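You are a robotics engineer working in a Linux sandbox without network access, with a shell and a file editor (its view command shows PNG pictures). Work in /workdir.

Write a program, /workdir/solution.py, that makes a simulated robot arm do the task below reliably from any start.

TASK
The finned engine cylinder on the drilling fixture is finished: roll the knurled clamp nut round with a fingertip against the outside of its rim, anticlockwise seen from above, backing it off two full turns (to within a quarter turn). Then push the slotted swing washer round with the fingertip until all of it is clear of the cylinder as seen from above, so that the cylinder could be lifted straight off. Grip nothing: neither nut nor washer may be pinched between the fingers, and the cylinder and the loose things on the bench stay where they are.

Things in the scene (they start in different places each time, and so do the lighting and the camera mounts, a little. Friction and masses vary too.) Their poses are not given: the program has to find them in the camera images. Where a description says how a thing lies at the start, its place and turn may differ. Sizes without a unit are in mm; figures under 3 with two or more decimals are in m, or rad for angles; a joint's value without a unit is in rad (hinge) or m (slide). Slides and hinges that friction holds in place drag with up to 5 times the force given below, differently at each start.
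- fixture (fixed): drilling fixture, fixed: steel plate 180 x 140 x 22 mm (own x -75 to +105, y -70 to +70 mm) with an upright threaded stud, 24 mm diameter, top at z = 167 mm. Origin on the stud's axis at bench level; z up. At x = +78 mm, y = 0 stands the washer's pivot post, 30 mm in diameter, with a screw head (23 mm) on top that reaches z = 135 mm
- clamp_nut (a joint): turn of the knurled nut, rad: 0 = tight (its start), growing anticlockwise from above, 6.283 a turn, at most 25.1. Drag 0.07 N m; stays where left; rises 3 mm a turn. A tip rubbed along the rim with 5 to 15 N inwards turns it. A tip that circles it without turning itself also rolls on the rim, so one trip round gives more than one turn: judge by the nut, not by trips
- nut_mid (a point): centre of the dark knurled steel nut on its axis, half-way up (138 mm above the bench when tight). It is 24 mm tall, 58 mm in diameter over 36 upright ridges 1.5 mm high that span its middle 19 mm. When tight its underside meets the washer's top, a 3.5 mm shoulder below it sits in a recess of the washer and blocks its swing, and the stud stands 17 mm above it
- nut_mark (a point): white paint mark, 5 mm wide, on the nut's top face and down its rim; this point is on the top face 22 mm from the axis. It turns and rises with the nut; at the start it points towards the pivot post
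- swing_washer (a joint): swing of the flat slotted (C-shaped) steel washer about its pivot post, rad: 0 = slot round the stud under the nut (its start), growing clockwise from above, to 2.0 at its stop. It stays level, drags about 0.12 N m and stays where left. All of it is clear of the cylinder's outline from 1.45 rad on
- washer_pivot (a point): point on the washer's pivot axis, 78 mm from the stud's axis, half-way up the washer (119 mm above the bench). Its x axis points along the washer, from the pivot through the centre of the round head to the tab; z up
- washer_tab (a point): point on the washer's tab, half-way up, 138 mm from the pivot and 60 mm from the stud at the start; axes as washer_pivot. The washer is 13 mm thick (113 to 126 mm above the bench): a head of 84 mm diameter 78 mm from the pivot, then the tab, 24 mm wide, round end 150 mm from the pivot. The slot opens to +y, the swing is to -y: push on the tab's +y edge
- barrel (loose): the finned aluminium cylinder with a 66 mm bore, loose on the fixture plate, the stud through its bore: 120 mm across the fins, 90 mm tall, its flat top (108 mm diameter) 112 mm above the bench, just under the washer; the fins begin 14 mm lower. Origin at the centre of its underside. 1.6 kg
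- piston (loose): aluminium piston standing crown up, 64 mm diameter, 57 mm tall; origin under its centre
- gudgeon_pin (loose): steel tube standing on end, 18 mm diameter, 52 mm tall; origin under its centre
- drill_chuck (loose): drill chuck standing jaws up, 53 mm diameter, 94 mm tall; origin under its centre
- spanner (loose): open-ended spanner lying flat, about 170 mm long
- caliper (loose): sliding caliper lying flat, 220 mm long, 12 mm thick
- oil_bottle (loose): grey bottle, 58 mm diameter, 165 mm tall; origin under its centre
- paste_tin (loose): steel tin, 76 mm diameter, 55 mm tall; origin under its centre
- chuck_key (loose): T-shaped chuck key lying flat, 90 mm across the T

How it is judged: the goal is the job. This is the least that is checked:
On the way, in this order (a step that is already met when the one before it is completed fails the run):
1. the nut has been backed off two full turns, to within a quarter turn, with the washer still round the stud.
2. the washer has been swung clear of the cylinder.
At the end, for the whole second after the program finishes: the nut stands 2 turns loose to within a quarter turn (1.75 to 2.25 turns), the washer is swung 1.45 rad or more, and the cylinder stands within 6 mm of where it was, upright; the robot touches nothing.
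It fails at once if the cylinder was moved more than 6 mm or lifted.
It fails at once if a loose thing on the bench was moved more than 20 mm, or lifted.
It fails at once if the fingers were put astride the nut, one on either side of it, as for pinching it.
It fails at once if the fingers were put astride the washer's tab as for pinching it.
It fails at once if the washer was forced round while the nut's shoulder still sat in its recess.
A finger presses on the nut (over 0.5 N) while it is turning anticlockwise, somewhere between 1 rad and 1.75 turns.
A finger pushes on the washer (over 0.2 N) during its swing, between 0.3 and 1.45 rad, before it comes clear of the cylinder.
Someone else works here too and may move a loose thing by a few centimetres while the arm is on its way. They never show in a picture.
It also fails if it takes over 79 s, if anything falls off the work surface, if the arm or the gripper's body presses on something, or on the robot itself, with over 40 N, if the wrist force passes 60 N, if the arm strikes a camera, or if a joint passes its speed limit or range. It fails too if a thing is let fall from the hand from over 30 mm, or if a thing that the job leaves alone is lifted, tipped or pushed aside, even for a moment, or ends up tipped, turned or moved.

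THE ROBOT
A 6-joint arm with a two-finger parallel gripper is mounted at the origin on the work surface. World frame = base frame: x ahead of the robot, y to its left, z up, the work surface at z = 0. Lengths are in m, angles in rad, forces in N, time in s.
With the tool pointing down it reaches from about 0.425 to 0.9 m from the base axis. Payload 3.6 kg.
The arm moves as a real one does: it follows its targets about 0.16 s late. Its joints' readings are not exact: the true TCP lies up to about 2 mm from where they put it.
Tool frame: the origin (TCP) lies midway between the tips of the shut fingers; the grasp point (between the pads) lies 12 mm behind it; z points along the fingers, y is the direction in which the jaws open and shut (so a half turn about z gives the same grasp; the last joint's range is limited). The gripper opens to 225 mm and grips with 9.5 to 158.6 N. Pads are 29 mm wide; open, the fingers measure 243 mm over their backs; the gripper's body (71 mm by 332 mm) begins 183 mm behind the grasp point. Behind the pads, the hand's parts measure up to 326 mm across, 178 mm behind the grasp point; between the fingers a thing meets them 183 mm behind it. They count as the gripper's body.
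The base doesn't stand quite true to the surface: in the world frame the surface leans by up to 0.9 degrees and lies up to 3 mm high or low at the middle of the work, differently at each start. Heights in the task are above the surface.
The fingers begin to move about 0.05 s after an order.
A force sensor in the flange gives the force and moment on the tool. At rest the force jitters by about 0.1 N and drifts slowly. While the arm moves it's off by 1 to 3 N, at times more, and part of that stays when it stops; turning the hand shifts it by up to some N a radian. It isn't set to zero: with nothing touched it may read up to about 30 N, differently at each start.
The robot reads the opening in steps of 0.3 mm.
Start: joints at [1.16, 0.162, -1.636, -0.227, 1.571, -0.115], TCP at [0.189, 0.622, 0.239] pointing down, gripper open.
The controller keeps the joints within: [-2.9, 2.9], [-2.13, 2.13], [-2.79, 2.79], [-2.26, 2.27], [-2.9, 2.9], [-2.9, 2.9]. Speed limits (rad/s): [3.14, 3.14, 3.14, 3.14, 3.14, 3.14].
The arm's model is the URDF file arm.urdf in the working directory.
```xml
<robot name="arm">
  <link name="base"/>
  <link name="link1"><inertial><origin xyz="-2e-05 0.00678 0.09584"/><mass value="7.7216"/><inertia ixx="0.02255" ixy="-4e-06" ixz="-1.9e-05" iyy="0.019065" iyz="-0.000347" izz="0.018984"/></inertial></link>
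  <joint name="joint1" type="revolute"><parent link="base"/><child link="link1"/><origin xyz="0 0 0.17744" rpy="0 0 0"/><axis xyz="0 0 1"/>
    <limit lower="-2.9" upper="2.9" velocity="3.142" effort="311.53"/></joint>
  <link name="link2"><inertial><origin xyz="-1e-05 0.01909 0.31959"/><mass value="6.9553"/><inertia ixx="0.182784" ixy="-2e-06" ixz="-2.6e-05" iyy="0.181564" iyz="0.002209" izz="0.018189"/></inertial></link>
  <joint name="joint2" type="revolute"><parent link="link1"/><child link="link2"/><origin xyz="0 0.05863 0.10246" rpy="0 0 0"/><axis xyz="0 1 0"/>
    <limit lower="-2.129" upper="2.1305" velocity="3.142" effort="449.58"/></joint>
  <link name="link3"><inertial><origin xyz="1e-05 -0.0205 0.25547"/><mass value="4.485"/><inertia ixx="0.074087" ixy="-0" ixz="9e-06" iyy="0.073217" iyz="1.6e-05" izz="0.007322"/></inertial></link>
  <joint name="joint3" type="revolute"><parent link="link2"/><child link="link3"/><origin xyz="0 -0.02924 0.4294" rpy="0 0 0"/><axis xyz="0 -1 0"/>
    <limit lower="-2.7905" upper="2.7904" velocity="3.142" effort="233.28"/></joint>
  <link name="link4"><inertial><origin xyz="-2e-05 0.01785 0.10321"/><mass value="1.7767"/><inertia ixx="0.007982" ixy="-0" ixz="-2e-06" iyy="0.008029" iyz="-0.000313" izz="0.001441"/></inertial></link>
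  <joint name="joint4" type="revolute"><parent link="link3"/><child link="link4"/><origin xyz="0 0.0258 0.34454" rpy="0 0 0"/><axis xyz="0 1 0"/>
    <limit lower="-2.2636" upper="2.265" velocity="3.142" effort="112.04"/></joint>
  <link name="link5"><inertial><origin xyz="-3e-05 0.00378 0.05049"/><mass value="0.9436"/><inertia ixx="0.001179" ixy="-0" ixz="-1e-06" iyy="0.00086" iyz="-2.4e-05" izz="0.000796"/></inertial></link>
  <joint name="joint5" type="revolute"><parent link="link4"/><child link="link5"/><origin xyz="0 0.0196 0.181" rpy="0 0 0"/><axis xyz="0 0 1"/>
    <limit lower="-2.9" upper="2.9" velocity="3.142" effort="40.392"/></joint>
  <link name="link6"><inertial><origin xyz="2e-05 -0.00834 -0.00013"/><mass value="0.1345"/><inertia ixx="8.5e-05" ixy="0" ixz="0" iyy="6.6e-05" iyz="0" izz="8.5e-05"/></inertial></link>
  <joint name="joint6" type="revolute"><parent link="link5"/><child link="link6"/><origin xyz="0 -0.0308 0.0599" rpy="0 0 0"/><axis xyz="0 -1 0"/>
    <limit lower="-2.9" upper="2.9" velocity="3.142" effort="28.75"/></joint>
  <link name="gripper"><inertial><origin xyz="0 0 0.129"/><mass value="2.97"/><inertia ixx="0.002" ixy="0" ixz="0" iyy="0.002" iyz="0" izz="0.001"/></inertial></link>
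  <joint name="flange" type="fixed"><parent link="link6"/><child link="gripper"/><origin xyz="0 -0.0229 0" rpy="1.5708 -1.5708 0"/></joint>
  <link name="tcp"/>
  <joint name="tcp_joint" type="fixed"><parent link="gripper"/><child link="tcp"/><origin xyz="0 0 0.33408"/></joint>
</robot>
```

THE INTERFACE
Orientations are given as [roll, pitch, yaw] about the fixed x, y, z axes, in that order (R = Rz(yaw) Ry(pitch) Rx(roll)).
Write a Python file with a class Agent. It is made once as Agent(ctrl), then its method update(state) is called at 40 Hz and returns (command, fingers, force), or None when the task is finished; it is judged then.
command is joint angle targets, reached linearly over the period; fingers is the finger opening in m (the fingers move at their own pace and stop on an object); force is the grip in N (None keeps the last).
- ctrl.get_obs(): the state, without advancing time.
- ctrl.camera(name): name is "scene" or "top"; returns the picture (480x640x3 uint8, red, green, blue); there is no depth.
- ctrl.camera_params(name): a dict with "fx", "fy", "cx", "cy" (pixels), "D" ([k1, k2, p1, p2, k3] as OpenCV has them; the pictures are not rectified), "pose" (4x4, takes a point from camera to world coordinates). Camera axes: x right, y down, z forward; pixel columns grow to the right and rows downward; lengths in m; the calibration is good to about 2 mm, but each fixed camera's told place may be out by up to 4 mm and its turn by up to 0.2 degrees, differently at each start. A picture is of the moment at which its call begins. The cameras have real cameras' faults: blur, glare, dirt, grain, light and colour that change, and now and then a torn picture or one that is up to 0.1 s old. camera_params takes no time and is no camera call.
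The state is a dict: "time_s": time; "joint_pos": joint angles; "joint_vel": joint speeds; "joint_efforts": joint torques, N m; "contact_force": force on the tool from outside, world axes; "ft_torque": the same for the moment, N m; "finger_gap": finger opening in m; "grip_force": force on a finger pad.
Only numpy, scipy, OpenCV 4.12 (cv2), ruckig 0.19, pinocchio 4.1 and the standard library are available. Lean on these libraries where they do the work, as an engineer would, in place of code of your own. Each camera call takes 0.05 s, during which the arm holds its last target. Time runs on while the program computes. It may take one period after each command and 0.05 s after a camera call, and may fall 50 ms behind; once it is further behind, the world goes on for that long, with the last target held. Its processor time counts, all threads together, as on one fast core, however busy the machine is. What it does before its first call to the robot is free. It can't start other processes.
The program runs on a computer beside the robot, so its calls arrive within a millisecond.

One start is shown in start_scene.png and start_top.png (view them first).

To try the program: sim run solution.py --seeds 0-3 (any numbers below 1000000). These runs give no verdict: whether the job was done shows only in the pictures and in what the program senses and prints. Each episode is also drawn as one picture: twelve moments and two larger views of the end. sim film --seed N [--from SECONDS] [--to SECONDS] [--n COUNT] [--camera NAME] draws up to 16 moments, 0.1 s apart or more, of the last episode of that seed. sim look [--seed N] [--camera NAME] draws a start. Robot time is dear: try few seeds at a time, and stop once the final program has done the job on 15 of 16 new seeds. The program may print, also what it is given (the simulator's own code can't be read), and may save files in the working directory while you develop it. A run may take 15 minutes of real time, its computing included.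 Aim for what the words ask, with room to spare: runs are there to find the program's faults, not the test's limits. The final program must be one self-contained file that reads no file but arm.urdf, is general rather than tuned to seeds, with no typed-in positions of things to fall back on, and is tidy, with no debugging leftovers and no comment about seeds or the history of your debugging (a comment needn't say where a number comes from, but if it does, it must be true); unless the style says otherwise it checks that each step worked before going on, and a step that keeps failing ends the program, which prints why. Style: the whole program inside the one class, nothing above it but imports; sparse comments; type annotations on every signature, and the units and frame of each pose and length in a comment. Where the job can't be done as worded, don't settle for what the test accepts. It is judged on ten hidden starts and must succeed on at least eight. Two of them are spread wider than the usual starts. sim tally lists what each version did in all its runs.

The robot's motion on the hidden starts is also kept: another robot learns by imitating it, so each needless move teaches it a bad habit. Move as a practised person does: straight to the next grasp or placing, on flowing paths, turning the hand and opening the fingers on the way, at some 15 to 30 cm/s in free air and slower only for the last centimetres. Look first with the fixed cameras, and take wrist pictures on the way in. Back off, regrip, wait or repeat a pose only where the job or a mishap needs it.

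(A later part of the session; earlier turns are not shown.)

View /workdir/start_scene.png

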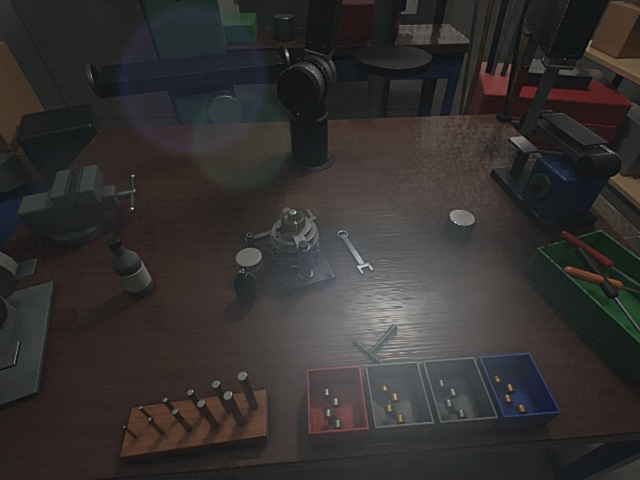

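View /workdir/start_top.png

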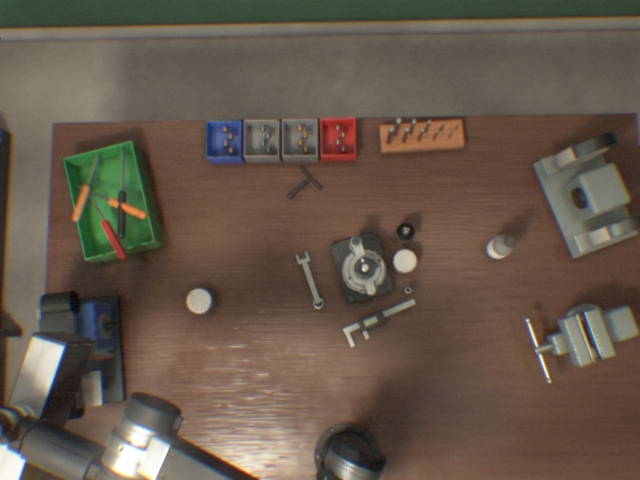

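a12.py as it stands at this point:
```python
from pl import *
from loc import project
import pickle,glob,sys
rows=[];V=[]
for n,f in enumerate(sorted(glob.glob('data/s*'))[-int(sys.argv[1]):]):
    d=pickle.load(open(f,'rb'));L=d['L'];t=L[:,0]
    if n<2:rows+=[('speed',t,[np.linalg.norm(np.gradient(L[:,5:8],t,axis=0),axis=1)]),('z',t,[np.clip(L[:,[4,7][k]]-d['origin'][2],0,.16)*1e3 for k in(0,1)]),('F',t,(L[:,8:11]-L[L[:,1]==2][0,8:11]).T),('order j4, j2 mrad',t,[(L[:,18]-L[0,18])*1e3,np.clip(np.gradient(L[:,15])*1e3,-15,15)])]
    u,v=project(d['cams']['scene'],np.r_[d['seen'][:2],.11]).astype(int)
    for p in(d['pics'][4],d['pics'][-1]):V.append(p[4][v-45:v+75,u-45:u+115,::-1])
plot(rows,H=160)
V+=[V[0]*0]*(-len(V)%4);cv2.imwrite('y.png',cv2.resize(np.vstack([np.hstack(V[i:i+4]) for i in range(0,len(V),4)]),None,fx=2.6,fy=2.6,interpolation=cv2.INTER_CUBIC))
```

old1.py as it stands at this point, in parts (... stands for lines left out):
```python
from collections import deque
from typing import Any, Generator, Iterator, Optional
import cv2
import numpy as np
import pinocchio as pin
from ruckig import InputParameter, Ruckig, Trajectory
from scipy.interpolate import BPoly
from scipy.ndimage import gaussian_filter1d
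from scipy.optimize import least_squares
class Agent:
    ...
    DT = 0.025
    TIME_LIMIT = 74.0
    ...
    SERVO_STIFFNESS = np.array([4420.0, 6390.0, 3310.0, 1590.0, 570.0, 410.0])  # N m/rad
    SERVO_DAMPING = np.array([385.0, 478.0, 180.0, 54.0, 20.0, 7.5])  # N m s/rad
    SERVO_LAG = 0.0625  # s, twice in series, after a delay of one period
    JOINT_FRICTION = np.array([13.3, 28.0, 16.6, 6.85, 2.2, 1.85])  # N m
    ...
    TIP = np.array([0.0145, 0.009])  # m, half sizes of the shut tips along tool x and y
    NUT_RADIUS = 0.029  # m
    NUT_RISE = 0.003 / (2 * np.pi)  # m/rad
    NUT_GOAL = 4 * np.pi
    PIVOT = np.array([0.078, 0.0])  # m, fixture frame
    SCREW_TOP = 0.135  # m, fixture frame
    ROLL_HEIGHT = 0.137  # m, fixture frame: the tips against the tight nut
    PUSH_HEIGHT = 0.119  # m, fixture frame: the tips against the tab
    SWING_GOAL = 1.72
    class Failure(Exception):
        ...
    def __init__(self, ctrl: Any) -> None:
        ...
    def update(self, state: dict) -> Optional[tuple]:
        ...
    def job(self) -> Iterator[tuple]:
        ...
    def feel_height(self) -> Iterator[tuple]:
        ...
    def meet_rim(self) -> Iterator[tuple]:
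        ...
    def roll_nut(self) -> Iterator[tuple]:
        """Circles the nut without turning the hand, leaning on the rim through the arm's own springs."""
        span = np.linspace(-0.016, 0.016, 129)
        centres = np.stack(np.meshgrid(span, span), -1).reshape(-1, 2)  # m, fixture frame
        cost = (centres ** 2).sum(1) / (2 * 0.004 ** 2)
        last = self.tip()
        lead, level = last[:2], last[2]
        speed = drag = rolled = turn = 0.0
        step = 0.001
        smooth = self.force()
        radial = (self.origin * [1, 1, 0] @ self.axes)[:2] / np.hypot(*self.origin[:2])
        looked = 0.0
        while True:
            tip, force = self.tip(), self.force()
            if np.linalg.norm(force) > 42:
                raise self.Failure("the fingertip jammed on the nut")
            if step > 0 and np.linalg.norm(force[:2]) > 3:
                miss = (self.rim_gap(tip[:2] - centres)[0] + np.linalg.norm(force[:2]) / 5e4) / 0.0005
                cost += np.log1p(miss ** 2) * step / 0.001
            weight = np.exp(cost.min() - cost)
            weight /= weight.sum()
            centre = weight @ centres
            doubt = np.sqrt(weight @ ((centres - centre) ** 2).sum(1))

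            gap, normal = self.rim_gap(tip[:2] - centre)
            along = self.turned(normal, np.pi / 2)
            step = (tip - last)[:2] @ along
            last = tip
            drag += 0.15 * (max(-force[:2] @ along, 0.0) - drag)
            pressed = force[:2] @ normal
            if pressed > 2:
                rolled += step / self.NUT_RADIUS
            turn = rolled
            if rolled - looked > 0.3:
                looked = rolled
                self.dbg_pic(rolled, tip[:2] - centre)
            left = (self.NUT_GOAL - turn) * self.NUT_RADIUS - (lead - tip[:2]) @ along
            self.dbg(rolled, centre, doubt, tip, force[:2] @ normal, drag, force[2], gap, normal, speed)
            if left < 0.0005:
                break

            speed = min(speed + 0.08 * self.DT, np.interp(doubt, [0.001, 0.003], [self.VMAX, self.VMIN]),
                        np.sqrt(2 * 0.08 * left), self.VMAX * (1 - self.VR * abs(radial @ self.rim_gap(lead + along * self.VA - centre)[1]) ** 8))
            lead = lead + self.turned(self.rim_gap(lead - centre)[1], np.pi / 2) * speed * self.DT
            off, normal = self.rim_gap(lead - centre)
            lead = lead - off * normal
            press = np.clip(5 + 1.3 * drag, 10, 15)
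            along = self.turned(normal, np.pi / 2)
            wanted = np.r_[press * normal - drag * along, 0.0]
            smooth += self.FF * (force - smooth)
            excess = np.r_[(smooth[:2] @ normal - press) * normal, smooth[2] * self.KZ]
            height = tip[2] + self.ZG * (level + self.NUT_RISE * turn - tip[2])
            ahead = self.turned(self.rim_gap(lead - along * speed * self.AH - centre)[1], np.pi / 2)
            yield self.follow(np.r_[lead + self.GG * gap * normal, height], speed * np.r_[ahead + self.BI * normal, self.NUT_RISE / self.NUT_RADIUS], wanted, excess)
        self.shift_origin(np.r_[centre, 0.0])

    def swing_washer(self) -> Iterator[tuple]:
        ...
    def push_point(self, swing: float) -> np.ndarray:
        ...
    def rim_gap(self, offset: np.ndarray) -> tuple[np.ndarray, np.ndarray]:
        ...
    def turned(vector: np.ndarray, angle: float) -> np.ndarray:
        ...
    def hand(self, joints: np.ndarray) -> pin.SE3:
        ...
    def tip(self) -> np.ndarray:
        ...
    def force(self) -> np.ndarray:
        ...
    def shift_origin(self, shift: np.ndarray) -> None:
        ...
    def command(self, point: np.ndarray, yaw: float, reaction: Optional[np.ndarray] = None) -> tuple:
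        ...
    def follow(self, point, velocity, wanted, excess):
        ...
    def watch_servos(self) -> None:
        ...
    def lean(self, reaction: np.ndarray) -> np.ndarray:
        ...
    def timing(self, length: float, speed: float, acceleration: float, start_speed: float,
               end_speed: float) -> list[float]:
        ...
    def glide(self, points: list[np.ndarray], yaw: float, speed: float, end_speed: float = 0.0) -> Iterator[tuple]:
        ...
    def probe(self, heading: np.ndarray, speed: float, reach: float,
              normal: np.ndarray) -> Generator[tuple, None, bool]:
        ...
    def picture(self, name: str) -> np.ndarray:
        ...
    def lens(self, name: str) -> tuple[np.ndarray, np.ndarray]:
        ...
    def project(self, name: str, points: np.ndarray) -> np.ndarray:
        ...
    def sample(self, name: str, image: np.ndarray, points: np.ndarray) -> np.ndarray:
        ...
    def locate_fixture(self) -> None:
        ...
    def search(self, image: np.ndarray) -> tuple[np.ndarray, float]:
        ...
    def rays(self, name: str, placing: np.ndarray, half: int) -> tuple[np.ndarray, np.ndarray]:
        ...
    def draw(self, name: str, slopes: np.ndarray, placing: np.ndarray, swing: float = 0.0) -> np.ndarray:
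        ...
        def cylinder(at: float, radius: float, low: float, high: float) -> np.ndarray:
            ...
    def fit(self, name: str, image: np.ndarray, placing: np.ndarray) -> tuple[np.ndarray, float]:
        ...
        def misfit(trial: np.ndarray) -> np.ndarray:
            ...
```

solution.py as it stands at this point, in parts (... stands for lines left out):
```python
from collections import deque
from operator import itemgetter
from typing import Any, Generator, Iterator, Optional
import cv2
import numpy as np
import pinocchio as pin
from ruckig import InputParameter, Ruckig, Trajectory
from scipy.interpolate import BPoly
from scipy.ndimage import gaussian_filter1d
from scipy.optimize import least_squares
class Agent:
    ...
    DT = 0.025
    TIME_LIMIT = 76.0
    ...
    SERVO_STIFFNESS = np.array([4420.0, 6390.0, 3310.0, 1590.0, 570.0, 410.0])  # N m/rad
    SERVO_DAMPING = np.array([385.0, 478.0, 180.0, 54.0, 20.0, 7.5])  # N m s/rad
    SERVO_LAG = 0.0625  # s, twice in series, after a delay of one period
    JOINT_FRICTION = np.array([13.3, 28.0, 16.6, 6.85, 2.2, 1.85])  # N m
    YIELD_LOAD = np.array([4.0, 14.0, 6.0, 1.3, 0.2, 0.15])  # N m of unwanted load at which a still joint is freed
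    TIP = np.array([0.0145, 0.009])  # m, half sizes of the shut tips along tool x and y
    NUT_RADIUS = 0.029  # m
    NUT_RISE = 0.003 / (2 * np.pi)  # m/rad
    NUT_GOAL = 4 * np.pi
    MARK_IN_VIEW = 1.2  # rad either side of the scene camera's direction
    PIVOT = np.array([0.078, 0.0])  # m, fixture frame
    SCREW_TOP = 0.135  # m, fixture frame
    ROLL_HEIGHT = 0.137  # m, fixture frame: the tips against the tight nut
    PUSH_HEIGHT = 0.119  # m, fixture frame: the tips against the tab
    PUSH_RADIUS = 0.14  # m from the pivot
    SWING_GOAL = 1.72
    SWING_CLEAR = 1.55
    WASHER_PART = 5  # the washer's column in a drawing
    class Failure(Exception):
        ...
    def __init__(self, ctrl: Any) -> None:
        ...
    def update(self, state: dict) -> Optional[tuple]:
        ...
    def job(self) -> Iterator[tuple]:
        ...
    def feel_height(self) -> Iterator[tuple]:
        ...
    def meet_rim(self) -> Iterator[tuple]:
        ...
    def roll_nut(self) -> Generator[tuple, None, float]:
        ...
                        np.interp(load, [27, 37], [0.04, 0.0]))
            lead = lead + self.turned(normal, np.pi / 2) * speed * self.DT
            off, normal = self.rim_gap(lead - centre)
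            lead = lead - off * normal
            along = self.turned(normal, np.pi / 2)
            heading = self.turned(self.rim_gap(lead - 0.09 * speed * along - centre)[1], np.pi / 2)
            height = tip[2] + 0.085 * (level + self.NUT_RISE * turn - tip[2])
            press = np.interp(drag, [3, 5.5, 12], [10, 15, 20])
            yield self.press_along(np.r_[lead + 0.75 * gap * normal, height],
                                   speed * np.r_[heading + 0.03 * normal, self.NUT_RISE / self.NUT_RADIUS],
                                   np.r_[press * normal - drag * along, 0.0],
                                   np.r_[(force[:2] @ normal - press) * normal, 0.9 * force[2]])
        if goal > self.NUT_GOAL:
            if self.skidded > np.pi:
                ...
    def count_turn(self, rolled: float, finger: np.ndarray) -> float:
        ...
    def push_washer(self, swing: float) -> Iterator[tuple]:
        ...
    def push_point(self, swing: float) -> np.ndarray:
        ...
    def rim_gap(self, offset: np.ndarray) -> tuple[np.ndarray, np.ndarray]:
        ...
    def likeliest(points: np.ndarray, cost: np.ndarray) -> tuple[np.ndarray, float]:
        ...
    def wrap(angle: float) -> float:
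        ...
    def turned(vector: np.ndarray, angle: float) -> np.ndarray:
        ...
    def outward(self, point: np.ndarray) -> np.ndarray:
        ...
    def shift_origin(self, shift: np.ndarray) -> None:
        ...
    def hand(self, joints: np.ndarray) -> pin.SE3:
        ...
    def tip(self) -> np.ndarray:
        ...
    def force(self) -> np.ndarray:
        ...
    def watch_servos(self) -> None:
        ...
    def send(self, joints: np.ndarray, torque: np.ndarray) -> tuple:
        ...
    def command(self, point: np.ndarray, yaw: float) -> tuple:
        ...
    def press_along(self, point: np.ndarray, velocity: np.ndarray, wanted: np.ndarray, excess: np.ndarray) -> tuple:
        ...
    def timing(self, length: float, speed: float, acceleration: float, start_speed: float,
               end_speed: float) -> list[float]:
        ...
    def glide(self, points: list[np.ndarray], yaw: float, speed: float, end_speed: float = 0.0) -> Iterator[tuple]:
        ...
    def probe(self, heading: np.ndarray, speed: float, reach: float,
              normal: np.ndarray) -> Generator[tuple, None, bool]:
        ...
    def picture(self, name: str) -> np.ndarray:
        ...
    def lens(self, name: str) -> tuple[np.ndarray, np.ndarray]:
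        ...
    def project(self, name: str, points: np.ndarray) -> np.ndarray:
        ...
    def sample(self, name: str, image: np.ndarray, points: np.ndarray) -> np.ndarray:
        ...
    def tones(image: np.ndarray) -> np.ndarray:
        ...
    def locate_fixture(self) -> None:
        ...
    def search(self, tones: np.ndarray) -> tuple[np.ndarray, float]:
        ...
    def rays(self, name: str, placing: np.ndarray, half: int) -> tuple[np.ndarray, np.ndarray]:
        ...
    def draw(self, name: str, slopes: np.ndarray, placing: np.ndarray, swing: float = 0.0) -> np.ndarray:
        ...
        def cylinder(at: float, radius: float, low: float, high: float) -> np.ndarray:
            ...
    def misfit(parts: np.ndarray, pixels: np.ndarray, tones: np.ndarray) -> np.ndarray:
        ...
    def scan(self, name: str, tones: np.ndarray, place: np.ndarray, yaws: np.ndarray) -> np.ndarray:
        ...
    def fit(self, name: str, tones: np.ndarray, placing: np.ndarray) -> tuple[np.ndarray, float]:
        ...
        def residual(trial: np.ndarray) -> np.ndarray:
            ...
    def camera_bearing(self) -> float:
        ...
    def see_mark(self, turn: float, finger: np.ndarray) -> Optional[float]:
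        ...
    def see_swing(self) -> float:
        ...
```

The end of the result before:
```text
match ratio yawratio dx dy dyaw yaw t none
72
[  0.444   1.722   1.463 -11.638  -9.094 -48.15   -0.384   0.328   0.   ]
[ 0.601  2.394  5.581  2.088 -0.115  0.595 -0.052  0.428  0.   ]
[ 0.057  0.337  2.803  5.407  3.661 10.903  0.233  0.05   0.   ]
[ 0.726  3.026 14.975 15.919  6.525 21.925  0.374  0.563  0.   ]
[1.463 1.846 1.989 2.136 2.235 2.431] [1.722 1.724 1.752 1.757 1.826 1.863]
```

```bash
cd /workdir; sed 's/\[10, 15, 20\])/[3.6, 3.6, 3.6])/' solution.py | cat - wrap.py > dbg.py; sim run dbg.py --seeds 12-13 | grep -v drawn; python3 a12.py 2; sed -n 1,250p solution.py
```

View /workdir/y.png

```text
seed 12: ran (25.98 s, 0.31 s of it while the program computed)
  peaks (forces smoothed over 0.04 s; joint_speed as a share of its limit): {'wrist_N': 11.71, 'joint_speed': 0.39}
  printed:
    Done: nut backed off 1.99 turns, washer swung 1.70 rad
    data/s1799226841253277004.pkl yaw -0.25 origin [0.5733 0.1777 0.0011] vision err [ 2.9  0.  -1.1]
    5.0:- 5.3:-0.15 5.5:-0.19 5.8:-0.13 11.3:- 11.6:-0.20 11.8:-0.22 12.1:-0.13
    load 0.7..11.2 mean 5.4, wanted 4.6, z 136.1..140.2 slip 0.13 skid 8.89
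seed 13: ran (27.61 s, 0.36 s of it while the program computed)
  peaks (forces smoothed over 0.04 s; joint_speed as a share of its limit): {'wrist_N': 11.39, 'joint_speed': 0.42}
  printed:
    Done: nut backed off 1.99 turns, washer swung 1.70 rad
    data/s1799226841283166372.pkl yaw -0.19 origin [ 0.5459 -0.0338 -0.001 ] vision err [1.5 2.5 1. ]
    5.3:+1.84 5.5:- 5.8:-0.40 6.1:-0.40 6.3:-0.43 11.6:- 11.8:-0.59 12.1:-0.56 12.4:-0.59
    load 0.2..11.4 mean 5.1, wanted 4.5, z 136.9..142.2 slip 0.59 skid 10.45
2 run
from collections import deque
from operator import itemgetter
from typing import Any, Generator, Iterator, Optional

import cv2
import numpy as np
import pinocchio as pin
from ruckig import InputParameter, Ruckig, Trajectory
from scipy.interpolate import BPoly
from scipy.ndimage import gaussian_filter1d
from scipy.optimize import least_squares


class Agent:
    """Rolls the clamp nut loose with the shut fingertips, then pushes the swing washer clear.

    Units are m, rad, N and s. World frame: the robot's base. Fixture frame: origin on the stud's
    axis at bench level, x towards the pivot post, z up. A placing is [x, y, yaw] of the fixture
    in the world frame. The tool always points down.
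    """

    DT = 0.025
    TIME_LIMIT = 76.0

    # The joint servos, as identified from the arm's effort readings
    SERVO_STIFFNESS = np.array([4420.0, 6390.0, 3310.0, 1590.0, 570.0, 410.0])  # N m/rad
    SERVO_DAMPING = np.array([385.0, 478.0, 180.0, 54.0, 20.0, 7.5])  # N m s/rad
    SERVO_LAG = 0.0625  # s, twice in series, after a delay of one period
    JOINT_FRICTION = np.array([13.3, 28.0, 16.6, 6.85, 2.2, 1.85])  # N m

    YIELD_LOAD = np.array([4.0, 14.0, 6.0, 1.3, 0.2, 0.15])  # N m of unwanted load at which a still joint is freed
    TIP = np.array([0.0145, 0.009])  # m, half sizes of the shut tips along tool x and y
    NUT_RADIUS = 0.029  # m
    NUT_RISE = 0.003 / (2 * np.pi)  # m/rad
    NUT_GOAL = 4 * np.pi
    MARK_IN_VIEW = 1.2  # rad either side of the scene camera's direction
    PIVOT = np.array([0.078, 0.0])  # m, fixture frame
    SCREW_TOP = 0.135  # m, fixture frame
    ROLL_HEIGHT = 0.137  # m, fixture frame: the tips against the tight nut
    PUSH_HEIGHT = 0.119  # m, fixture frame: the tips against the tab
    PUSH_RADIUS = 0.14  # m from the pivot
    SWING_GOAL = 1.72
    SWING_CLEAR = 1.55
    WASHER_PART = 5  # the washer's column in a drawing

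    class Failure(Exception):
        """A step that could not be done."""

    def __init__(self, ctrl: Any) -> None:
        self.ctrl = ctrl
        self.model = pin.buildModelFromUrdf("arm.urdf")
        self.data = self.model.createData()
        self.tcp = self.model.getFrameId("tcp")
        self.cameras = {name: ctrl.camera_params(name) for name in ("top", "scene")}
        self.state = ctrl.get_obs()

        self.joints = np.array(self.state["joint_pos"])  # where the joints are meant to go
        self.order = self.joints  # what the servos are told
        self.trail = self.joints
        self.sense = np.zeros(6)  # each joint's direction of travel
        self.sent = deque([self.joints] * 2, maxlen=2)
        self.lagged = np.array([self.joints] * 2)
        self.clock = self.state["time_s"]
        self.wound = np.zeros(6)  # N m, held in the servos' integrators

        self.origin = np.zeros(3)  # m, the fixture frame's origin in the world frame
        self.yaw = 0.0  # rad, the fixture frame's turn in the world frame
        self.axes = np.eye(3)
        self.target = np.zeros(4)  # commanded TCP [x, y, z, yaw] (m, rad), fixture frame
        self.force_zero = np.zeros(3)  # N, world axes

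        self.seen = np.zeros(3)  # placing as the scene camera has it
        self.first_view = np.zeros((480, 640, 2), np.float32)
        self.sightings = deque(maxlen=3)  # (rolled, mark's bearing), rad
        self.looked_at = 0.0  # rad rolled at the last picture
        self.skidded = 0.0  # rad, rolled with the drag near the limit of friction
        self.slip = 0.0  # rad, rolled but not turned
        self.confirmed = 0.0  # rad, the nut's last turn read from its mark
        self.steps = self.job()

    def update(self, state: dict) -> Optional[tuple]:
        self.state = state
        self.watch_servos()
        try:
            if state["time_s"] > self.TIME_LIMIT:
                raise self.Failure("out of time")
            return next(self.steps, None)
        except self.Failure as why:
            print(f"Stopped: {why}")
            return None

    # The job

    def job(self) -> Iterator[tuple]:
        self.locate_fixture()
        yield from self.feel_height()
        yield from self.meet_rim()
        turn = yield from self.roll_nut()
        swing = 0.0
        for _ in range(3):
            yield from self.push_washer(swing)
            swing = self.see_swing() or self.see_swing()
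            if swing >= self.SWING_CLEAR:
                print(f"Done: nut backed off {turn / (2 * np.pi):.2f} turns, washer swung {swing:.2f} rad")
                return
        raise self.Failure("the washer is not seen clear of the cylinder after three pushes")

    def feel_height(self) -> Iterator[tuple]:
        """Comes down on the pivot's screw head: the cameras give no height fine enough for the tab."""
        start = self.target[:3]  # m, fixture frame, as are all points of the job
        head = np.r_[self.PIVOT, self.SCREW_TOP]
        # The arm yields most along this slant, so the touch is soft.
        slant = -np.r_[self.outward(head), 1.0]
        near = head - 0.009 * slant
        high = near - 0.06 * slant
        yield from self.glide([start, np.r_[(start[:2] + high[:2]) / 2, start[2] + 0.02], high, near],
                              0.0, 0.3, end_speed=0.015)
        if not (yield from self.probe(slant, 0.015, 0.026, np.array([0.0, 0.0, 1.0]))):
            raise self.Failure("the pivot's screw head was not felt where the cameras put it")
        self.shift_origin(np.array([0.0, 0.0, self.tip()[2] - self.SCREW_TOP]))

    def meet_rim(self) -> Iterator[tuple]:
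        start = self.target[:3]  # m, fixture frame
        slant = np.array([-1.0, 0.0, -0.35])
        near = np.array([self.NUT_RADIUS + self.TIP[0], 0.0, self.ROLL_HEIGHT]) - 0.011 * slant
        yield from self.glide([start, start + [0.003, 0, 0.009], near - 0.006 * slant, near],
                              0.0, 0.08, end_speed=0.011)
        if not (yield from self.probe(slant, 0.011, 0.028, np.array([1.0, 0.0, 0.0]))):
            raise self.Failure("the nut's rim was not felt where the cameras put it")

    def roll_nut(self) -> Generator[tuple, None, float]:
        """Circles the nut under a steady press without turning the hand; returns the nut's turn (rad)."""
        span = np.linspace(-0.016, 0.016, 129)
        centres = np.stack(np.meshgrid(span, span), -1).reshape(-1, 2)  # m, fixture frame: where the nut may be
        cost = (centres ** 2).sum(1) / (2 * 0.004 ** 2)
        last = self.tip()
        lead, level = last[:2], last[2]  # m, fixture frame: the point the tips chase, and their first height
        radial = self.outward(np.zeros(3))
        speed = drag = rolled = 0.0
        step = 0.001  # m along the rim
        steady_at = self.state["time_s"]
        while True:
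            tip, force = self.tip(), self.force()
            load = np.linalg.norm(force[:2])
            if step > 0 and load > 3:
                miss = self.rim_gap(tip[:2] - centres)[0] + load / 5e4
                cost += np.log1p((miss / 0.0005) ** 2) * step / 0.001
            centre, doubt = self.likeliest(centres, cost)

            gap, normal = self.rim_gap(tip[:2] - centre)
            along = self.turned(normal, np.pi / 2)
            step, last = (tip - last)[:2] @ along, tip
            pressed = force[:2] @ normal
            drag += 0.15 * (max(-force[:2] @ along, 0.0) - drag)
            if 2 < pressed:
                rolled += step / self.NUT_RADIUS
                self.skidded += step / self.NUT_RADIUS * (drag > 0.5 * pressed)
            if 2 < pressed < 30:
                steady_at = self.state["time_s"]
            if self.state["time_s"] - steady_at > 2 or gap < -0.006:
                raise self.Failure("the fingertip could not be kept on the nut's rim")

            turn = self.count_turn(rolled, tip[:2] - centre)
            # Until the mark shows on its second pass, go on a little to allow for unseen slip.
            allowance = 0.7 + (min(self.skidded, np.pi) if self.confirmed else 0.0)
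            goal = self.NUT_GOAL + (0.0 if self.confirmed > 0.75 * self.NUT_GOAL else allowance)
            left = (goal - turn) * self.NUT_RADIUS - (lead - tip[:2]) @ along  # m
            if left < 0.0005:
                break

            # Slower while the centre is unsure, where shoulder and elbow reverse, and under overload.
            normal = self.rim_gap(lead - centre)[1]
            speed = min(speed + 0.08 * self.DT, np.sqrt(2 * 0.08 * left),
                        np.interp(doubt, [0.001, 0.003], [0.04, 0.018]), 0.04 - 0.02 * (radial @ normal) ** 8,
                        np.interp(load, [27, 37], [0.04, 0.0]))
            lead = lead + self.turned(normal, np.pi / 2) * speed * self.DT
            off, normal = self.rim_gap(lead - centre)
            lead = lead - off * normal
            along = self.turned(normal, np.pi / 2)
            heading = self.turned(self.rim_gap(lead - 0.09 * speed * along - centre)[1], np.pi / 2)
            height = tip[2] + 0.085 * (level + self.NUT_RISE * turn - tip[2])
            press = np.interp(drag, [3, 5.5, 12], [10, 15, 20])
            yield self.press_along(np.r_[lead + 0.75 * gap * normal, height],
                                   speed * np.r_[heading + 0.03 * normal, self.NUT_RISE / self.NUT_RADIUS],
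                                   np.r_[press * normal - drag * along, 0.0],
                                   np.r_[(force[:2] @ normal - press) * normal, 0.9 * force[2]])
        if goal > self.NUT_GOAL:
            if self.skidded > np.pi:
                raise self.Failure("the fingertip may have slipped and the nut's mark cannot be seen")
            print("The nut's mark was not seen on its second pass: its turn is reckoned from the fingertip's travel")
        self.shift_origin(np.r_[centre, 0.0])
        return turn

    def count_turn(self, rolled: float, finger: np.ndarray) -> float:
        """The nut's turn (rad): the angle rolled, corrected by the mark. finger: TCP from the nut (m, fixture axes)."""
        turn = rolled - self.slip
        facing = self.camera_bearing()
        due = facing + 2 * np.pi * (1 + round((self.confirmed - facing) / (2 * np.pi))) - self.MARK_IN_VIEW
        if turn < due or rolled - self.looked_at < 0.25:
            return turn
        self.looked_at = rolled
        bearing = self.see_mark(turn, finger)
        if bearing is None:
            return turn
        self.sightings.append((rolled, bearing))
        moved, advanced = np.diff(self.sightings, axis=0).T
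        # Glints stay put; the mark keeps pace with the finger.
        in_step = len(moved) == 2 and np.all((moved < 0.9) & (advanced > 0.3 * moved) & (advanced < moved + 0.2))
        slip = self.slip + (turn - bearing + 0.7) % (2 * np.pi) - 0.7
        if in_step and slip < 1.0 + 2 * self.skidded:
            self.slip = slip
            self.confirmed = rolled - self.slip
        return rolled - self.slip

    def push_washer(self, swing: float) -> Iterator[tuple]:
        """Goes round the nut to the tab, now at this swing (rad), sweeps it out and withdraws."""
        start = self.target[:3]  # m, fixture frame
        first = swing - 0.04
        behind = self.push_point(swing - 0.14)
        bearing = np.arctan2(start[1], start[0])
        sweep = self.wrap(np.arctan2(behind[1], behind[0]) - bearing)
        around = [np.r_[self.turned(np.array([0.074, 0.0]), bearing + share * sweep), max(start[2], 0.147)]
                  for share in np.linspace(0.05, 0.95, 6)]
        yield from self.glide([start, *around, behind + [0, 0, 0.022], behind - [0, 0, 0.002], self.push_point(first)],
                              -first, 0.2, end_speed=0.03)
        self.force_zero = self.state["contact_force"]
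        for run in self.timing((self.SWING_GOAL - first) * self.PUSH_RADIUS, 0.15, 0.2, 0.03, 0.0):
            swing = first + run / self.PUSH_RADIUS
            yield self.command(self.push_point(swing), -swing)
            # The sensor's zero shifts as the hand turns.
            self.force_zero = self.force_zero + 0.04 * (self.state["contact_force"] - self.force_zero)
            if np.linalg.norm(self.force()) > 18:
                yield from self.glide([self.target[:3], self.push_point(swing - 0.12)], -swing, 0.2)
                raise self.Failure("the washer is blocked")
        back = self.push_point(self.SWING_GOAL - 0.1)
        away = self.push_point(self.SWING_GOAL - 0.6)
        yield from self.glide([self.target[:3], back, back + [0, 0, 0.05], away + [0, 0, 0.08]], -swing, 0.25)

    def push_point(self, swing: float) -> np.ndarray:
        """TCP (m, fixture frame) with a finger's back flat on the tab of the washer at this swing."""
        beside_tab = np.array([-self.PUSH_RADIUS, -0.012 - self.TIP[1]])
        return np.r_[self.PIVOT + self.turned(beside_tab, -swing), self.PUSH_HEIGHT]

    def rim_gap(self, offset: np.ndarray) -> tuple[np.ndarray, np.ndarray]:
        """Gap (m) and outward normal between tips and rim, the TCP at offset (m, fixture axes) from the nut."""
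        nearest = offset - np.clip(offset, -self.TIP, self.TIP)
        distance = np.hypot(nearest[..., 0], nearest[..., 1]) + 1e-9
        return distance - self.NUT_RADIUS, nearest / distance[..., None]

    @staticmethod
```

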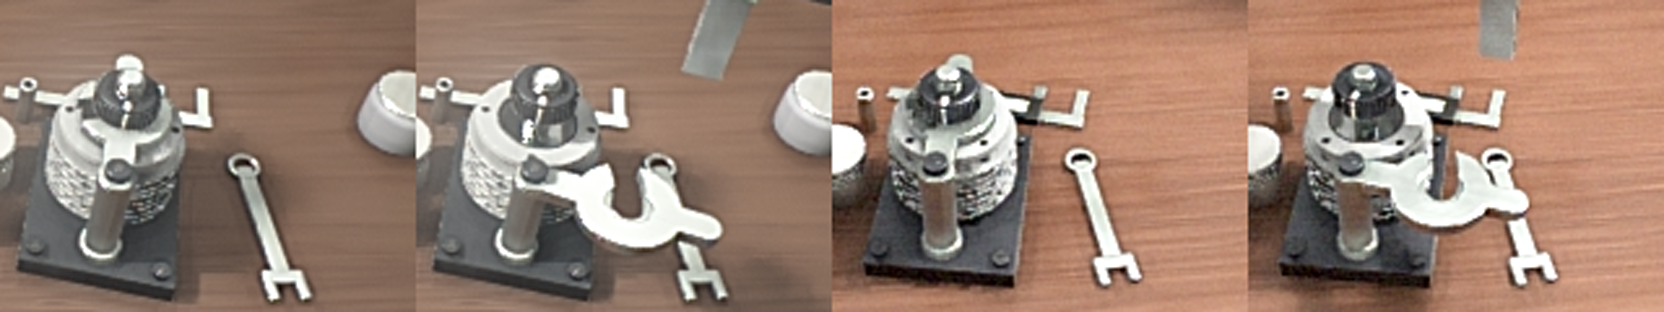

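```bash
cd /workdir; python3 - <<'E'
s=open('solution.py').read()
s=s.replace("allowance = 0.7 + (min(self.skidded, np.pi) if self.confirmed else 0.0)","allowance = 0.7 + max(self.slip, 0.0)")
s=s.replace("if self.skidded > np.pi:","if not self.confirmed and self.skidded > np.pi:")
s=s.replace("if 2 < pressed:","if pressed > 2:").replace("+ load / 5e4\n","+ load / 5e4  # m; the tips give 1 mm to 50 N\n")
s=s.replace("            swing = self.see_swing() or self.see_swing()\n","            swing = self.see_swing() or self.see_swing()  # a picture may be torn\n")
s=s.replace("        self.trail = self.joints\n        self.sense","        self.trail = self.joints  # follows with a little play, so that jitter is no reversal\n        self.sense")
s=s.replace("the tips give 1 mm to 50 N","the contact gives about 1 mm to 50 N")
open('solution.py','w').write(s)
E
awk 'length>120' solution.py; sim run solution.py --seeds 5000-5007 | grep -v printed
```

```bash
cd /workdir; sed -n '250,$p' solution.py
```

```text
seed 5000: ran (26.4 s, 0.4 s of it while the program computed)
  peaks (forces smoothed over 0.04 s; joint_speed as a share of its limit): {'wrist_N': 17.75, 'joint_speed': 0.42}
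    Done: nut backed off 1.97 turns, washer swung 1.70 rad
seed 5001: ran (26.48 s, 0.41 s of it while the program computed)
  peaks (forces smoothed over 0.04 s; joint_speed as a share of its limit): {'wrist_N': 18.16, 'joint_speed': 0.44}
    Done: nut backed off 1.99 turns, washer swung 1.70 rad
seed 5002: ran (25.04 s, 0.37 s of it while the program computed)
  peaks (forces smoothed over 0.04 s; joint_speed as a share of its limit): {'wrist_N': 17.0, 'joint_speed': 0.41}
    Done: nut backed off 1.99 turns, washer swung 1.70 rad
seed 5003: ran (26.53 s, 0.43 s of it while the program computed)
  peaks (forces smoothed over 0.04 s; joint_speed as a share of its limit): {'wrist_N': 15.44, 'joint_speed': 0.41}
    Done: nut backed off 1.98 turns, washer swung 1.70 rad
seed 5004: ran (26.25 s, 0.33 s of it while the program computed)
  peaks (forces smoothed over 0.04 s; joint_speed as a share of its limit): {'wrist_N': 17.18, 'joint_speed': 0.43}
    Done: nut backed off 1.99 turns, washer swung 1.70 rad
seed 5005: ran (26.24 s, 0.34 s of it while the program computed)
  peaks (forces smoothed over 0.04 s; joint_speed as a share of its limit): {'wrist_N': 16.01, 'joint_speed': 0.42}
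    Done: nut backed off 1.98 turns, washer swung 1.76 rad
seed 5006: ran (25.9 s, 0.4 s of it while the program computed)
  peaks (forces smoothed over 0.04 s; joint_speed as a share of its limit): {'wrist_N': 13.4, 'joint_speed': 0.44}
    Done: nut backed off 1.99 turns, washer swung 1.76 rad
seed 5007: ran (25.42 s, 0.33 s of it while the program computed)
  peaks (forces smoothed over 0.04 s; joint_speed as a share of its limit): {'wrist_N': 17.73, 'joint_speed': 0.44}
    Done: nut backed off 1.98 turns, washer swung 1.70 rad
seed 5000 drawn, picture: /workdir/pics/film_129_5000.png
seed 5001 drawn, picture: /workdir/pics/film_129_5001.png
seed 5002 drawn, picture: /workdir/pics/film_129_5002.png
seed 5003 drawn, picture: /workdir/pics/film_129_5003.png
seed 5004 drawn, picture: /workdir/pics/film_129_5004.png
seed 5005 drawn, picture: /workdir/pics/film_129_5005.png
seed 5006 drawn, picture: /workdir/pics/film_129_5006.png
seed 5007 drawn, picture: /workdir/pics/film_129_5007.png
8 run
```

```text
    @staticmethod
    def likeliest(points: np.ndarray, cost: np.ndarray) -> tuple[np.ndarray, float]:
        """Mean and spread (m) of points (m, any frame) with these negative log likelihoods."""
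        weight = np.exp(cost.min() - cost)
        mean = np.average(points, axis=0, weights=weight)
        return mean, float(np.sqrt(np.average(((points - mean) ** 2).sum(1), weights=weight)))

    # Frames and sensing

    @staticmethod
    def wrap(angle: float) -> float:
        return (angle + np.pi) % (2 * np.pi) - np.pi

    @staticmethod
    def turned(vector: np.ndarray, angle: float) -> np.ndarray:
        c, s = np.cos(angle), np.sin(angle)
        return np.array([[c, -s], [s, c]]) @ vector

    def outward(self, point: np.ndarray) -> np.ndarray:
        """Level direction (fixture axes) from the robot's base to a point (m, fixture frame)."""
        offset = (self.origin @ self.axes + point)[:2]
        return offset / np.linalg.norm(offset)

    def shift_origin(self, shift: np.ndarray) -> None:
        """Moves the fixture frame by shift (m, fixture axes), leaving the arm's target where it is."""
        self.origin = self.origin + self.axes @ shift
        self.target = self.target - np.r_[shift, 0.0]

    def hand(self, joints: np.ndarray) -> pin.SE3:
        """Tool frame in the world frame (m)."""
        pin.framesForwardKinematics(self.model, self.data, joints)
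        return self.data.oMf[self.tcp].copy()

    def tip(self) -> np.ndarray:
        """Measured TCP (m, fixture frame)."""
        return (self.hand(np.asarray(self.state["joint_pos"])).translation - self.origin) @ self.axes

    def force(self) -> np.ndarray:
        """Force on the tool (N, fixture axes)."""
        return (self.state["contact_force"] - self.force_zero) @ self.axes

    def watch_servos(self) -> None:
        """Replays the orders through the servos' lag, to tell from the efforts what their integrators hold."""
        for _ in range(round((self.state["time_s"] - self.clock) / self.DT)):
            for order in np.linspace(*self.sent, 6)[1:]:
                self.lagged += (np.array([order, self.lagged[0]]) - self.lagged) * self.DT / 5 / self.SERVO_LAG
            self.sent.append(self.order)
        self.clock = self.state["time_s"]
        joints = np.asarray(self.state["joint_pos"])
        rate = (self.lagged[0] - self.lagged[1]) / self.SERVO_LAG
        wound = (self.state["joint_efforts"] - pin.computeGeneralizedGravity(self.model, self.data, joints)
                 - self.SERVO_STIFFNESS * (self.lagged[1] - joints)
                 - self.SERVO_DAMPING * (rate - self.state["joint_vel"]))
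        self.wound += 0.2 * (wound - self.wound)

    # Motion

    def send(self, joints: np.ndarray, torque: np.ndarray) -> tuple:
        """Order that has the servos give this torque (N m) at these angles, with the fingers shut."""
        order = joints + (torque - self.wound) / self.SERVO_STIFFNESS
        if np.any((abs(order - self.order) > 0.8 * self.DT * self.model.velocityLimit)
                  | (order < self.model.lowerPositionLimit) | (order > self.model.upperPositionLimit)):
            raise self.Failure("the path is out of the arm's reach")
        self.joints, self.order = joints, order
        return order, 0.0, 60.0

    def command(self, point: np.ndarray, yaw: float) -> tuple:
        """Order for the TCP at point (m) and yaw (rad), fixture frame, allowing for the joints' friction."""
        self.target = np.r_[point, yaw]
        goal = pin.SE3(pin.rpy.rpyToMatrix(np.pi, 0.0, self.yaw + yaw), self.origin + self.axes @ point)
        joints = self.joints
        for _ in range(3):
            error = pin.log6(self.hand(joints).actInv(goal)).vector
            joints = joints + np.linalg.solve(pin.computeFrameJacobian(self.model, self.data, joints, self.tcp), error)
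        trail = np.clip(self.trail, joints - 1.5e-4, joints + 1.5e-4)
        self.sense = np.where(trail != self.trail, np.sign(trail - self.trail), self.sense)
        self.trail = trail
        return self.send(joints, self.JOINT_FRICTION * self.sense)

    def press_along(self, point: np.ndarray, velocity: np.ndarray, wanted: np.ndarray, excess: np.ndarray) -> tuple:
        """Order in contact. Fixture frame: point (m), velocity (m/s), reaction wanted and felt beyond it (N)."""
        self.target = np.r_[point, 0.0]
        joints = np.asarray(self.state["joint_pos"])
        hand = self.hand(joints)
        jacobian = pin.computeFrameJacobian(self.model, self.data, joints, self.tcp, pin.LOCAL_WORLD_ALIGNED)
        askew = pin.log3(pin.rpy.rpyToMatrix(np.pi, 0.0, self.yaw) @ hand.rotation.T)
        # Tilt is righted only gently: a wrist joint that sticks would put the other joints' torques out.
        move = np.r_[self.origin + self.axes @ point - hand.translation, askew * [0.1, 0.1, 1.0]]
        rates = np.linalg.solve(jacobian, np.r_[self.axes @ velocity, 0.25 * askew])
        to_torque = jacobian[:3].T @ self.axes
        sense = np.clip(rates / 0.001 + to_torque @ excess / self.YIELD_LOAD, -1, 1)
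        return self.send(joints + np.linalg.solve(jacobian, move),
                         self.JOINT_FRICTION * sense - to_torque @ (wanted - 1.3 * excess))

    def timing(self, length: float, speed: float, acceleration: float, start_speed: float,
               end_speed: float) -> list[float]:
        """Distance (m) along a path of this length (m) at each control period."""
        move = InputParameter(1)
        move.current_position, move.target_position = [0.0], [length]
        move.current_velocity, move.target_velocity = [start_speed], [end_speed]
        move.max_velocity, move.max_acceleration, move.max_jerk = [speed], [acceleration], [4 * acceleration]
        profile = Trajectory(1)
        Ruckig(1).calculate(move, profile)
        times = np.linspace(0, profile.duration, int(np.ceil(profile.duration / self.DT)) + 1)
        return [profile.at_time(t)[0][0] for t in times[1:]]

    def glide(self, points: list[np.ndarray], yaw: float, speed: float, end_speed: float = 0.0) -> Iterator[tuple]:
        """Follows the Bezier curve on these points (m, fixture frame), turning the hand to yaw on the way."""
        path = BPoly(np.array(points)[:, None], [0, 1])(np.linspace(0, 1, 600))
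        run = np.r_[0, np.cumsum(np.linalg.norm(np.diff(path, axis=0), axis=1))]
        start_yaw = self.target[3]
        for s in self.timing(run[-1], speed, 0.45, 0.0, end_speed):
            share = min(s / (0.9 * run[-1]), 1.0)
            yield self.command(np.array([np.interp(s, run, axis) for axis in path.T]),
                               start_yaw + (yaw - start_yaw) * share ** 2 * (3 - 2 * share))

    def probe(self, heading: np.ndarray, speed: float, reach: float,
              normal: np.ndarray) -> Generator[tuple, None, bool]:
        """Creeps on, at most reach (m), until pushed back along normal; directions in fixture axes."""
        recent = deque([self.state["contact_force"]], maxlen=20)
        step = heading / np.linalg.norm(heading) * speed * self.DT
        felt = 0
        for _ in range(int(reach / (speed * self.DT))):
            yield self.command(self.target[:3] + step, self.target[3])
            self.force_zero = np.median(recent, axis=0)
            if len(recent) > 5 and self.force() @ normal > 3:
                felt += 1
                if felt == 3 or self.force() @ normal > 8:
                    return True
            else:
                felt = 0
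                recent.append(self.state["contact_force"])
        return False

    # Vision

    def picture(self, name: str) -> np.ndarray:
        return self.ctrl.camera(name).astype(np.float32)

    def lens(self, name: str) -> tuple[np.ndarray, np.ndarray]:
        cam = self.cameras[name]
        return np.array([[cam["fx"], 0, cam["cx"]], [0, cam["fy"], cam["cy"]], [0, 0, 1]]), np.asarray(cam["D"], float)

    def project(self, name: str, points: np.ndarray) -> np.ndarray:
        """Pixels of points (m, world frame)."""
        pose = np.asarray(self.cameras[name]["pose"])
        local = (points.reshape(-1, 3) - pose[:3, 3]) @ pose[:3, :3]
        pixels = cv2.projectPoints(local, np.zeros(3), np.zeros(3), *self.lens(name))[0]
        return pixels.reshape(*points.shape[:-1], 2).astype(np.float32)

    def sample(self, name: str, image: np.ndarray, points: np.ndarray) -> np.ndarray:
        """The image at a 2D array of points (m, world frame)."""
        return cv2.remap(image, self.project(name, points), None, cv2.INTER_LINEAR, borderMode=cv2.BORDER_REPLICATE)

    @staticmethod
    def tones(image: np.ndarray) -> np.ndarray:
        """Brightness and redness; the second tells bare metal from the bench even in shadow."""
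        image = cv2.GaussianBlur(image, (0, 0), 0.8)
        grey = image.mean(2)
        return np.dstack([np.sqrt(grey), (image[..., 0] - image[..., 1:].mean(2)) / (grey + 20)])

    def locate_fixture(self) -> None:
        for _ in range(4):
            top, scene = (self.tones(np.median([self.picture(name) for _ in range(3)], axis=0))
                          for name in ("top", "scene"))
            place, match = self.search(top)
            yaws = np.arange(-np.pi, np.pi, 0.2)
            cost = self.scan("top", top, place, yaws) * self.scan("scene", scene, place, yaws)
            best = yaws[cost.argmin()]
            rival = yaws[np.where(np.cos(yaws - best) < 0.75, cost, np.inf).argmin()]
            fits = []
            for yaw in (best, rival):
                above, top_misfit = self.fit("top", top, np.r_[place, yaw])
                seen, scene_misfit = self.fit("scene", scene, above)
                fits.append((top_misfit * scene_misfit, above, seen))
            _, above, self.seen = min(fits, key=itemgetter(0))
            differ = self.seen - above
            if match > 0.25 and np.hypot(*differ[:2]) < 0.028 and abs(differ[2]) < 0.15:
                break
        else:
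            raise self.Failure("the two cameras do not agree on where the fixture is")
        self.first_view = scene
        # The scene camera is the nearer one, but along x it cannot tell distance from height.
        x, y, yaw = above + differ * [0.45, 0.65, 0.4]
        self.origin = np.array([x, y, 0.0])
        self.yaw = self.wrap(yaw)
        self.axes = pin.rpy.rpyToMatrix(0.0, 0.0, self.yaw)
        self.target = np.r_[self.tip(), pin.rpy.matrixToRpy(self.hand(self.joints).rotation)[2] - self.yaw]

    def search(self, tones: np.ndarray) -> tuple[np.ndarray, float]:
        """Rough [x, y] of the stud (m, world frame) in the top picture, and how well its pattern matched."""
        cell, half = 0.003, 33  # m; cells
        xs, ys = np.arange(0.2, 1.0, cell), np.arange(-0.55, 0.55, cell)  # m, world frame
        plan = self.sample("top", tones, np.stack(np.meshgrid(xs, ys, [0.13], indexing="ij"), -1)[:, :, 0])
        plan -= cv2.GaussianBlur(plan, (0, 0), 10)
        span = np.arange(-half, half + 1) * cell
        match = -1.0
        for yaw in np.arange(0, np.pi, 0.2):
            w = (span[:, None] + 1j * span) * np.exp(-1j * yaw)  # m, fixture frame, as x + iy
            plate = (abs(w.real) < 0.085) & (abs(w.imag) < 0.068)
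            shade = np.select([abs(w) < 0.011, abs(w) < 0.029, abs(w) < 0.042, plate & (abs(w.imag) < 0.013),
                               abs(w) < 0.058, plate], [1, -0.8, 1, 1, 0.6, -0.5])
            pattern = np.dstack([shade, ~plate]).astype(np.float32)
            pattern = cv2.GaussianBlur(pattern, (0, 0), 1) - cv2.GaussianBlur(pattern, (0, 0), 10)
            match = np.maximum(match, sum(share * cv2.matchTemplate(plan[..., i], pattern[..., i], cv2.TM_CCOEFF_NORMED)
                                          for i, share in enumerate((0.7, 0.3))))
        # Faint patterns, such as flare, count for less.
        energy = cv2.blur(plan[..., 0] ** 2, (2 * half + 1,) * 2)[half:-half, half:-half]
        _, best, _, (j, i) = cv2.minMaxLoc(match * np.sqrt(energy / (energy + 0.5 * energy.mean())))
        return np.array([xs[i + half], ys[j + half]]), best

    def rays(self, name: str, placing: np.ndarray, half: int) -> tuple[np.ndarray, np.ndarray]:
        """Pixels round the fixture's placing, and each one's ray as d(x + iy)/dz in the world frame."""
        middle = self.project(name, np.r_[placing[:2], 0.1]).round().astype(int)
        span = np.arange(-half, half + 1)
        pixels = np.clip(np.stack(np.meshgrid(span, span), -1).reshape(-1, 2) + middle, 0, [639, 479])
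        flat = cv2.undistortPoints(pixels[:, None].astype(float), *self.lens(name))[:, 0]
        ray = np.c_[flat, np.ones(len(flat))] @ np.asarray(self.cameras[name]["pose"])[:3, :3].T
        return pixels, (ray[:, 0] + 1j * ray[:, 1]) / ray[:, 2]

    def draw(self, name: str, slopes: np.ndarray, placing: np.ndarray, swing: float = 0.0) -> np.ndarray:
        """Share of each ray taken by each part, front to back, the bench last. Lengths: mm, fixture frame."""
        x, y, z = np.asarray(self.cameras[name]["pose"])[:3, 3]
        foot = (x - placing[0] + 1j * (y - placing[1]) - slopes * z) * np.exp(-1j * placing[2]) * 1000
        slopes = slopes * np.exp(-1j * placing[2])

        def cylinder(at: float, radius: float, low: float, high: float) -> np.ndarray:
            level = np.clip(((at - foot) * slopes.conj()).real / (abs(slopes) ** 2 + 1e-12), low, high)
            return abs(foot + slopes * level - at) - radius

        w = (foot + slopes * 124 - 78) * np.exp(1j * swing) + 78
        washer = np.minimum.reduce([abs(w) - 42, abs(w - np.clip(w.real, -60, 0)) - 12,
                                    abs(w - np.clip(w.real, 0, 78)) - 14])
        washer = np.maximum(washer, -np.maximum(abs(w.real) - 14, w.imag))
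        w = foot + slopes * np.array([[22], [0]])
        plate = np.maximum(abs(w.real - 15) - 90, abs(w.imag) - 70)
        outlines = [cylinder(0, 11, 167, 167), cylinder(0, 12, 150, 167), cylinder(0, 29, 150, 150),
                    cylinder(0, 29, 126, 150), cylinder(78, 11.5, 126, 135), washer, cylinder(78, 15, 22, 113),
                    cylinder(0, 54, 112, 112), cylinder(0, 60, 30, 98), *plate]
        shares, free = [], 1.0
        for outline in outlines:
            shares.append(free * (0.5 - 0.5 * np.tanh(outline / 2.5)))
            free = free - shares[-1]
        return np.array(shares + [free]).T

    @staticmethod
    def misfit(parts: np.ndarray, pixels: np.ndarray, tones: np.ndarray) -> np.ndarray:
        """What a drawing leaves unexplained when each part takes the tones that suit the picture best."""
        values = tones[pixels[:, 1], pixels[:, 0]]
        values = (values - values.mean(0)) / (values.std(0) + 1e-6) * [0.85, 1.15]
        basis = np.c_[parts, (pixels - pixels.mean(0)) / 50]
        paints = np.linalg.solve(basis.T @ basis + 1e-3 * np.eye(basis.shape[1]), basis.T @ values)
        return (basis @ paints - values).ravel()

    def scan(self, name: str, tones: np.ndarray, place: np.ndarray, yaws: np.ndarray) -> np.ndarray:
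        """Misfit of the fixture at place (m, world frame) for each of these yaws."""
        pixels, slopes = (values[::5] for values in self.rays(name, place, 55))
        return np.array([self.misfit(self.draw(name, slopes, np.r_[place, yaw]), pixels, tones).var() for yaw in yaws])

    def fit(self, name: str, tones: np.ndarray, placing: np.ndarray) -> tuple[np.ndarray, float]:
        """The placing near the given one whose drawing best explains the picture, and its misfit."""
        half = 55
        pixels, slopes = self.rays(name, placing, half)
        covered = (self.draw(name, slopes, placing)[:, -1] < 0.5).reshape(2 * half + 1, -1)
        near = cv2.dilate(covered.astype(np.uint8), np.ones((9, 9))).ravel() > 0
        pixels, slopes = pixels[near], slopes[near]

        def residual(trial: np.ndarray) -> np.ndarray:
            return self.misfit(self.draw(name, slopes, trial), pixels, tones)

        result = least_squares(residual, placing, x_scale=[0.003, 0.003, 0.05], loss="soft_l1", f_scale=0.3,
                               max_nfev=20, ftol=1e-4)
        return result.x, float(result.fun.var())

    def camera_bearing(self) -> float:
        """Direction from the nut to the scene camera (rad, fixture frame)."""
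        x, y = np.asarray(self.cameras["scene"]["pose"])[:2, 3] - self.seen[:2]
        return self.wrap(np.arctan2(y, x) - self.seen[2])

    def see_mark(self, turn: float, finger: np.ndarray) -> Optional[float]:
        """Bearing (rad, fixture frame) of the paint mark; finger is the TCP from the nut (m, fixture axes)."""
        grey = self.picture("scene").mean(2)
        facing = self.camera_bearing()
        angles = np.arange(-1.6, 1.6, 0.04)  # rad, from the direction of the camera
        world = angles + facing + self.seen[2]
        rim = (np.full(8, 0.0285), np.linspace(0.131, 0.145, 8), 5)  # radii, heights (m, fixture frame); width
        face = (np.linspace(0.019, 0.025, 4), np.full(4, 0.15), 7)
        strength = abs(angles) < self.MARK_IN_VIEW
        for radii, heights, width in (rim, face):
            points = np.stack(np.broadcast_arrays(self.seen[0] + np.outer(radii, np.cos(world)),
                                                  self.seen[1] + np.outer(radii, np.sin(world)),
                                                  heights[:, None] + self.NUT_RISE * turn), -1)
            light = gaussian_filter1d(self.sample("scene", grey, points).mean(0), 1)
            stripe = light - np.maximum(np.roll(light, width), np.roll(light, -width))
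            strength = strength * np.sqrt(np.maximum(stripe + 3, 0))
        nearer, sideways = self.turned(finger, -facing)
        if nearer > 0:
            strength[abs(self.NUT_RADIUS * np.sin(angles) - sideways) < 0.022] = 0
        best = strength.argmax()
        if strength[best] < max(10, 1.5 * strength[abs(angles - angles[best]) > 0.25].max()):
            return None
        return angles[best] + facing

    def see_swing(self) -> float:
        """The washer's swing (rad), or 0 if the picture shows it nowhere new."""
        swings = np.arange(0.2, 2.01, 0.06)
        pixels, slopes = self.rays("scene", self.seen, 100)
        swept = np.any([self.draw("scene", slopes[::3], self.seen, s)[:, self.WASHER_PART] > 0.05
                        for s in np.arange(0.0, 2.01, 0.125)], axis=0)
        pixels, slopes = pixels[::3][swept], slopes[::3][swept]
        now = self.tones(self.picture("scene"))
        drawings = [self.draw("scene", slopes, self.seen, s) for s in swings]
        gain = np.array([self.misfit(parts, pixels, self.first_view).var() - self.misfit(parts, pixels, now).var()
                         for parts in drawings])
        return float(swings[gain.argmax()]) if gain.max() - np.median(gain) > 0.05 else 0.0
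```

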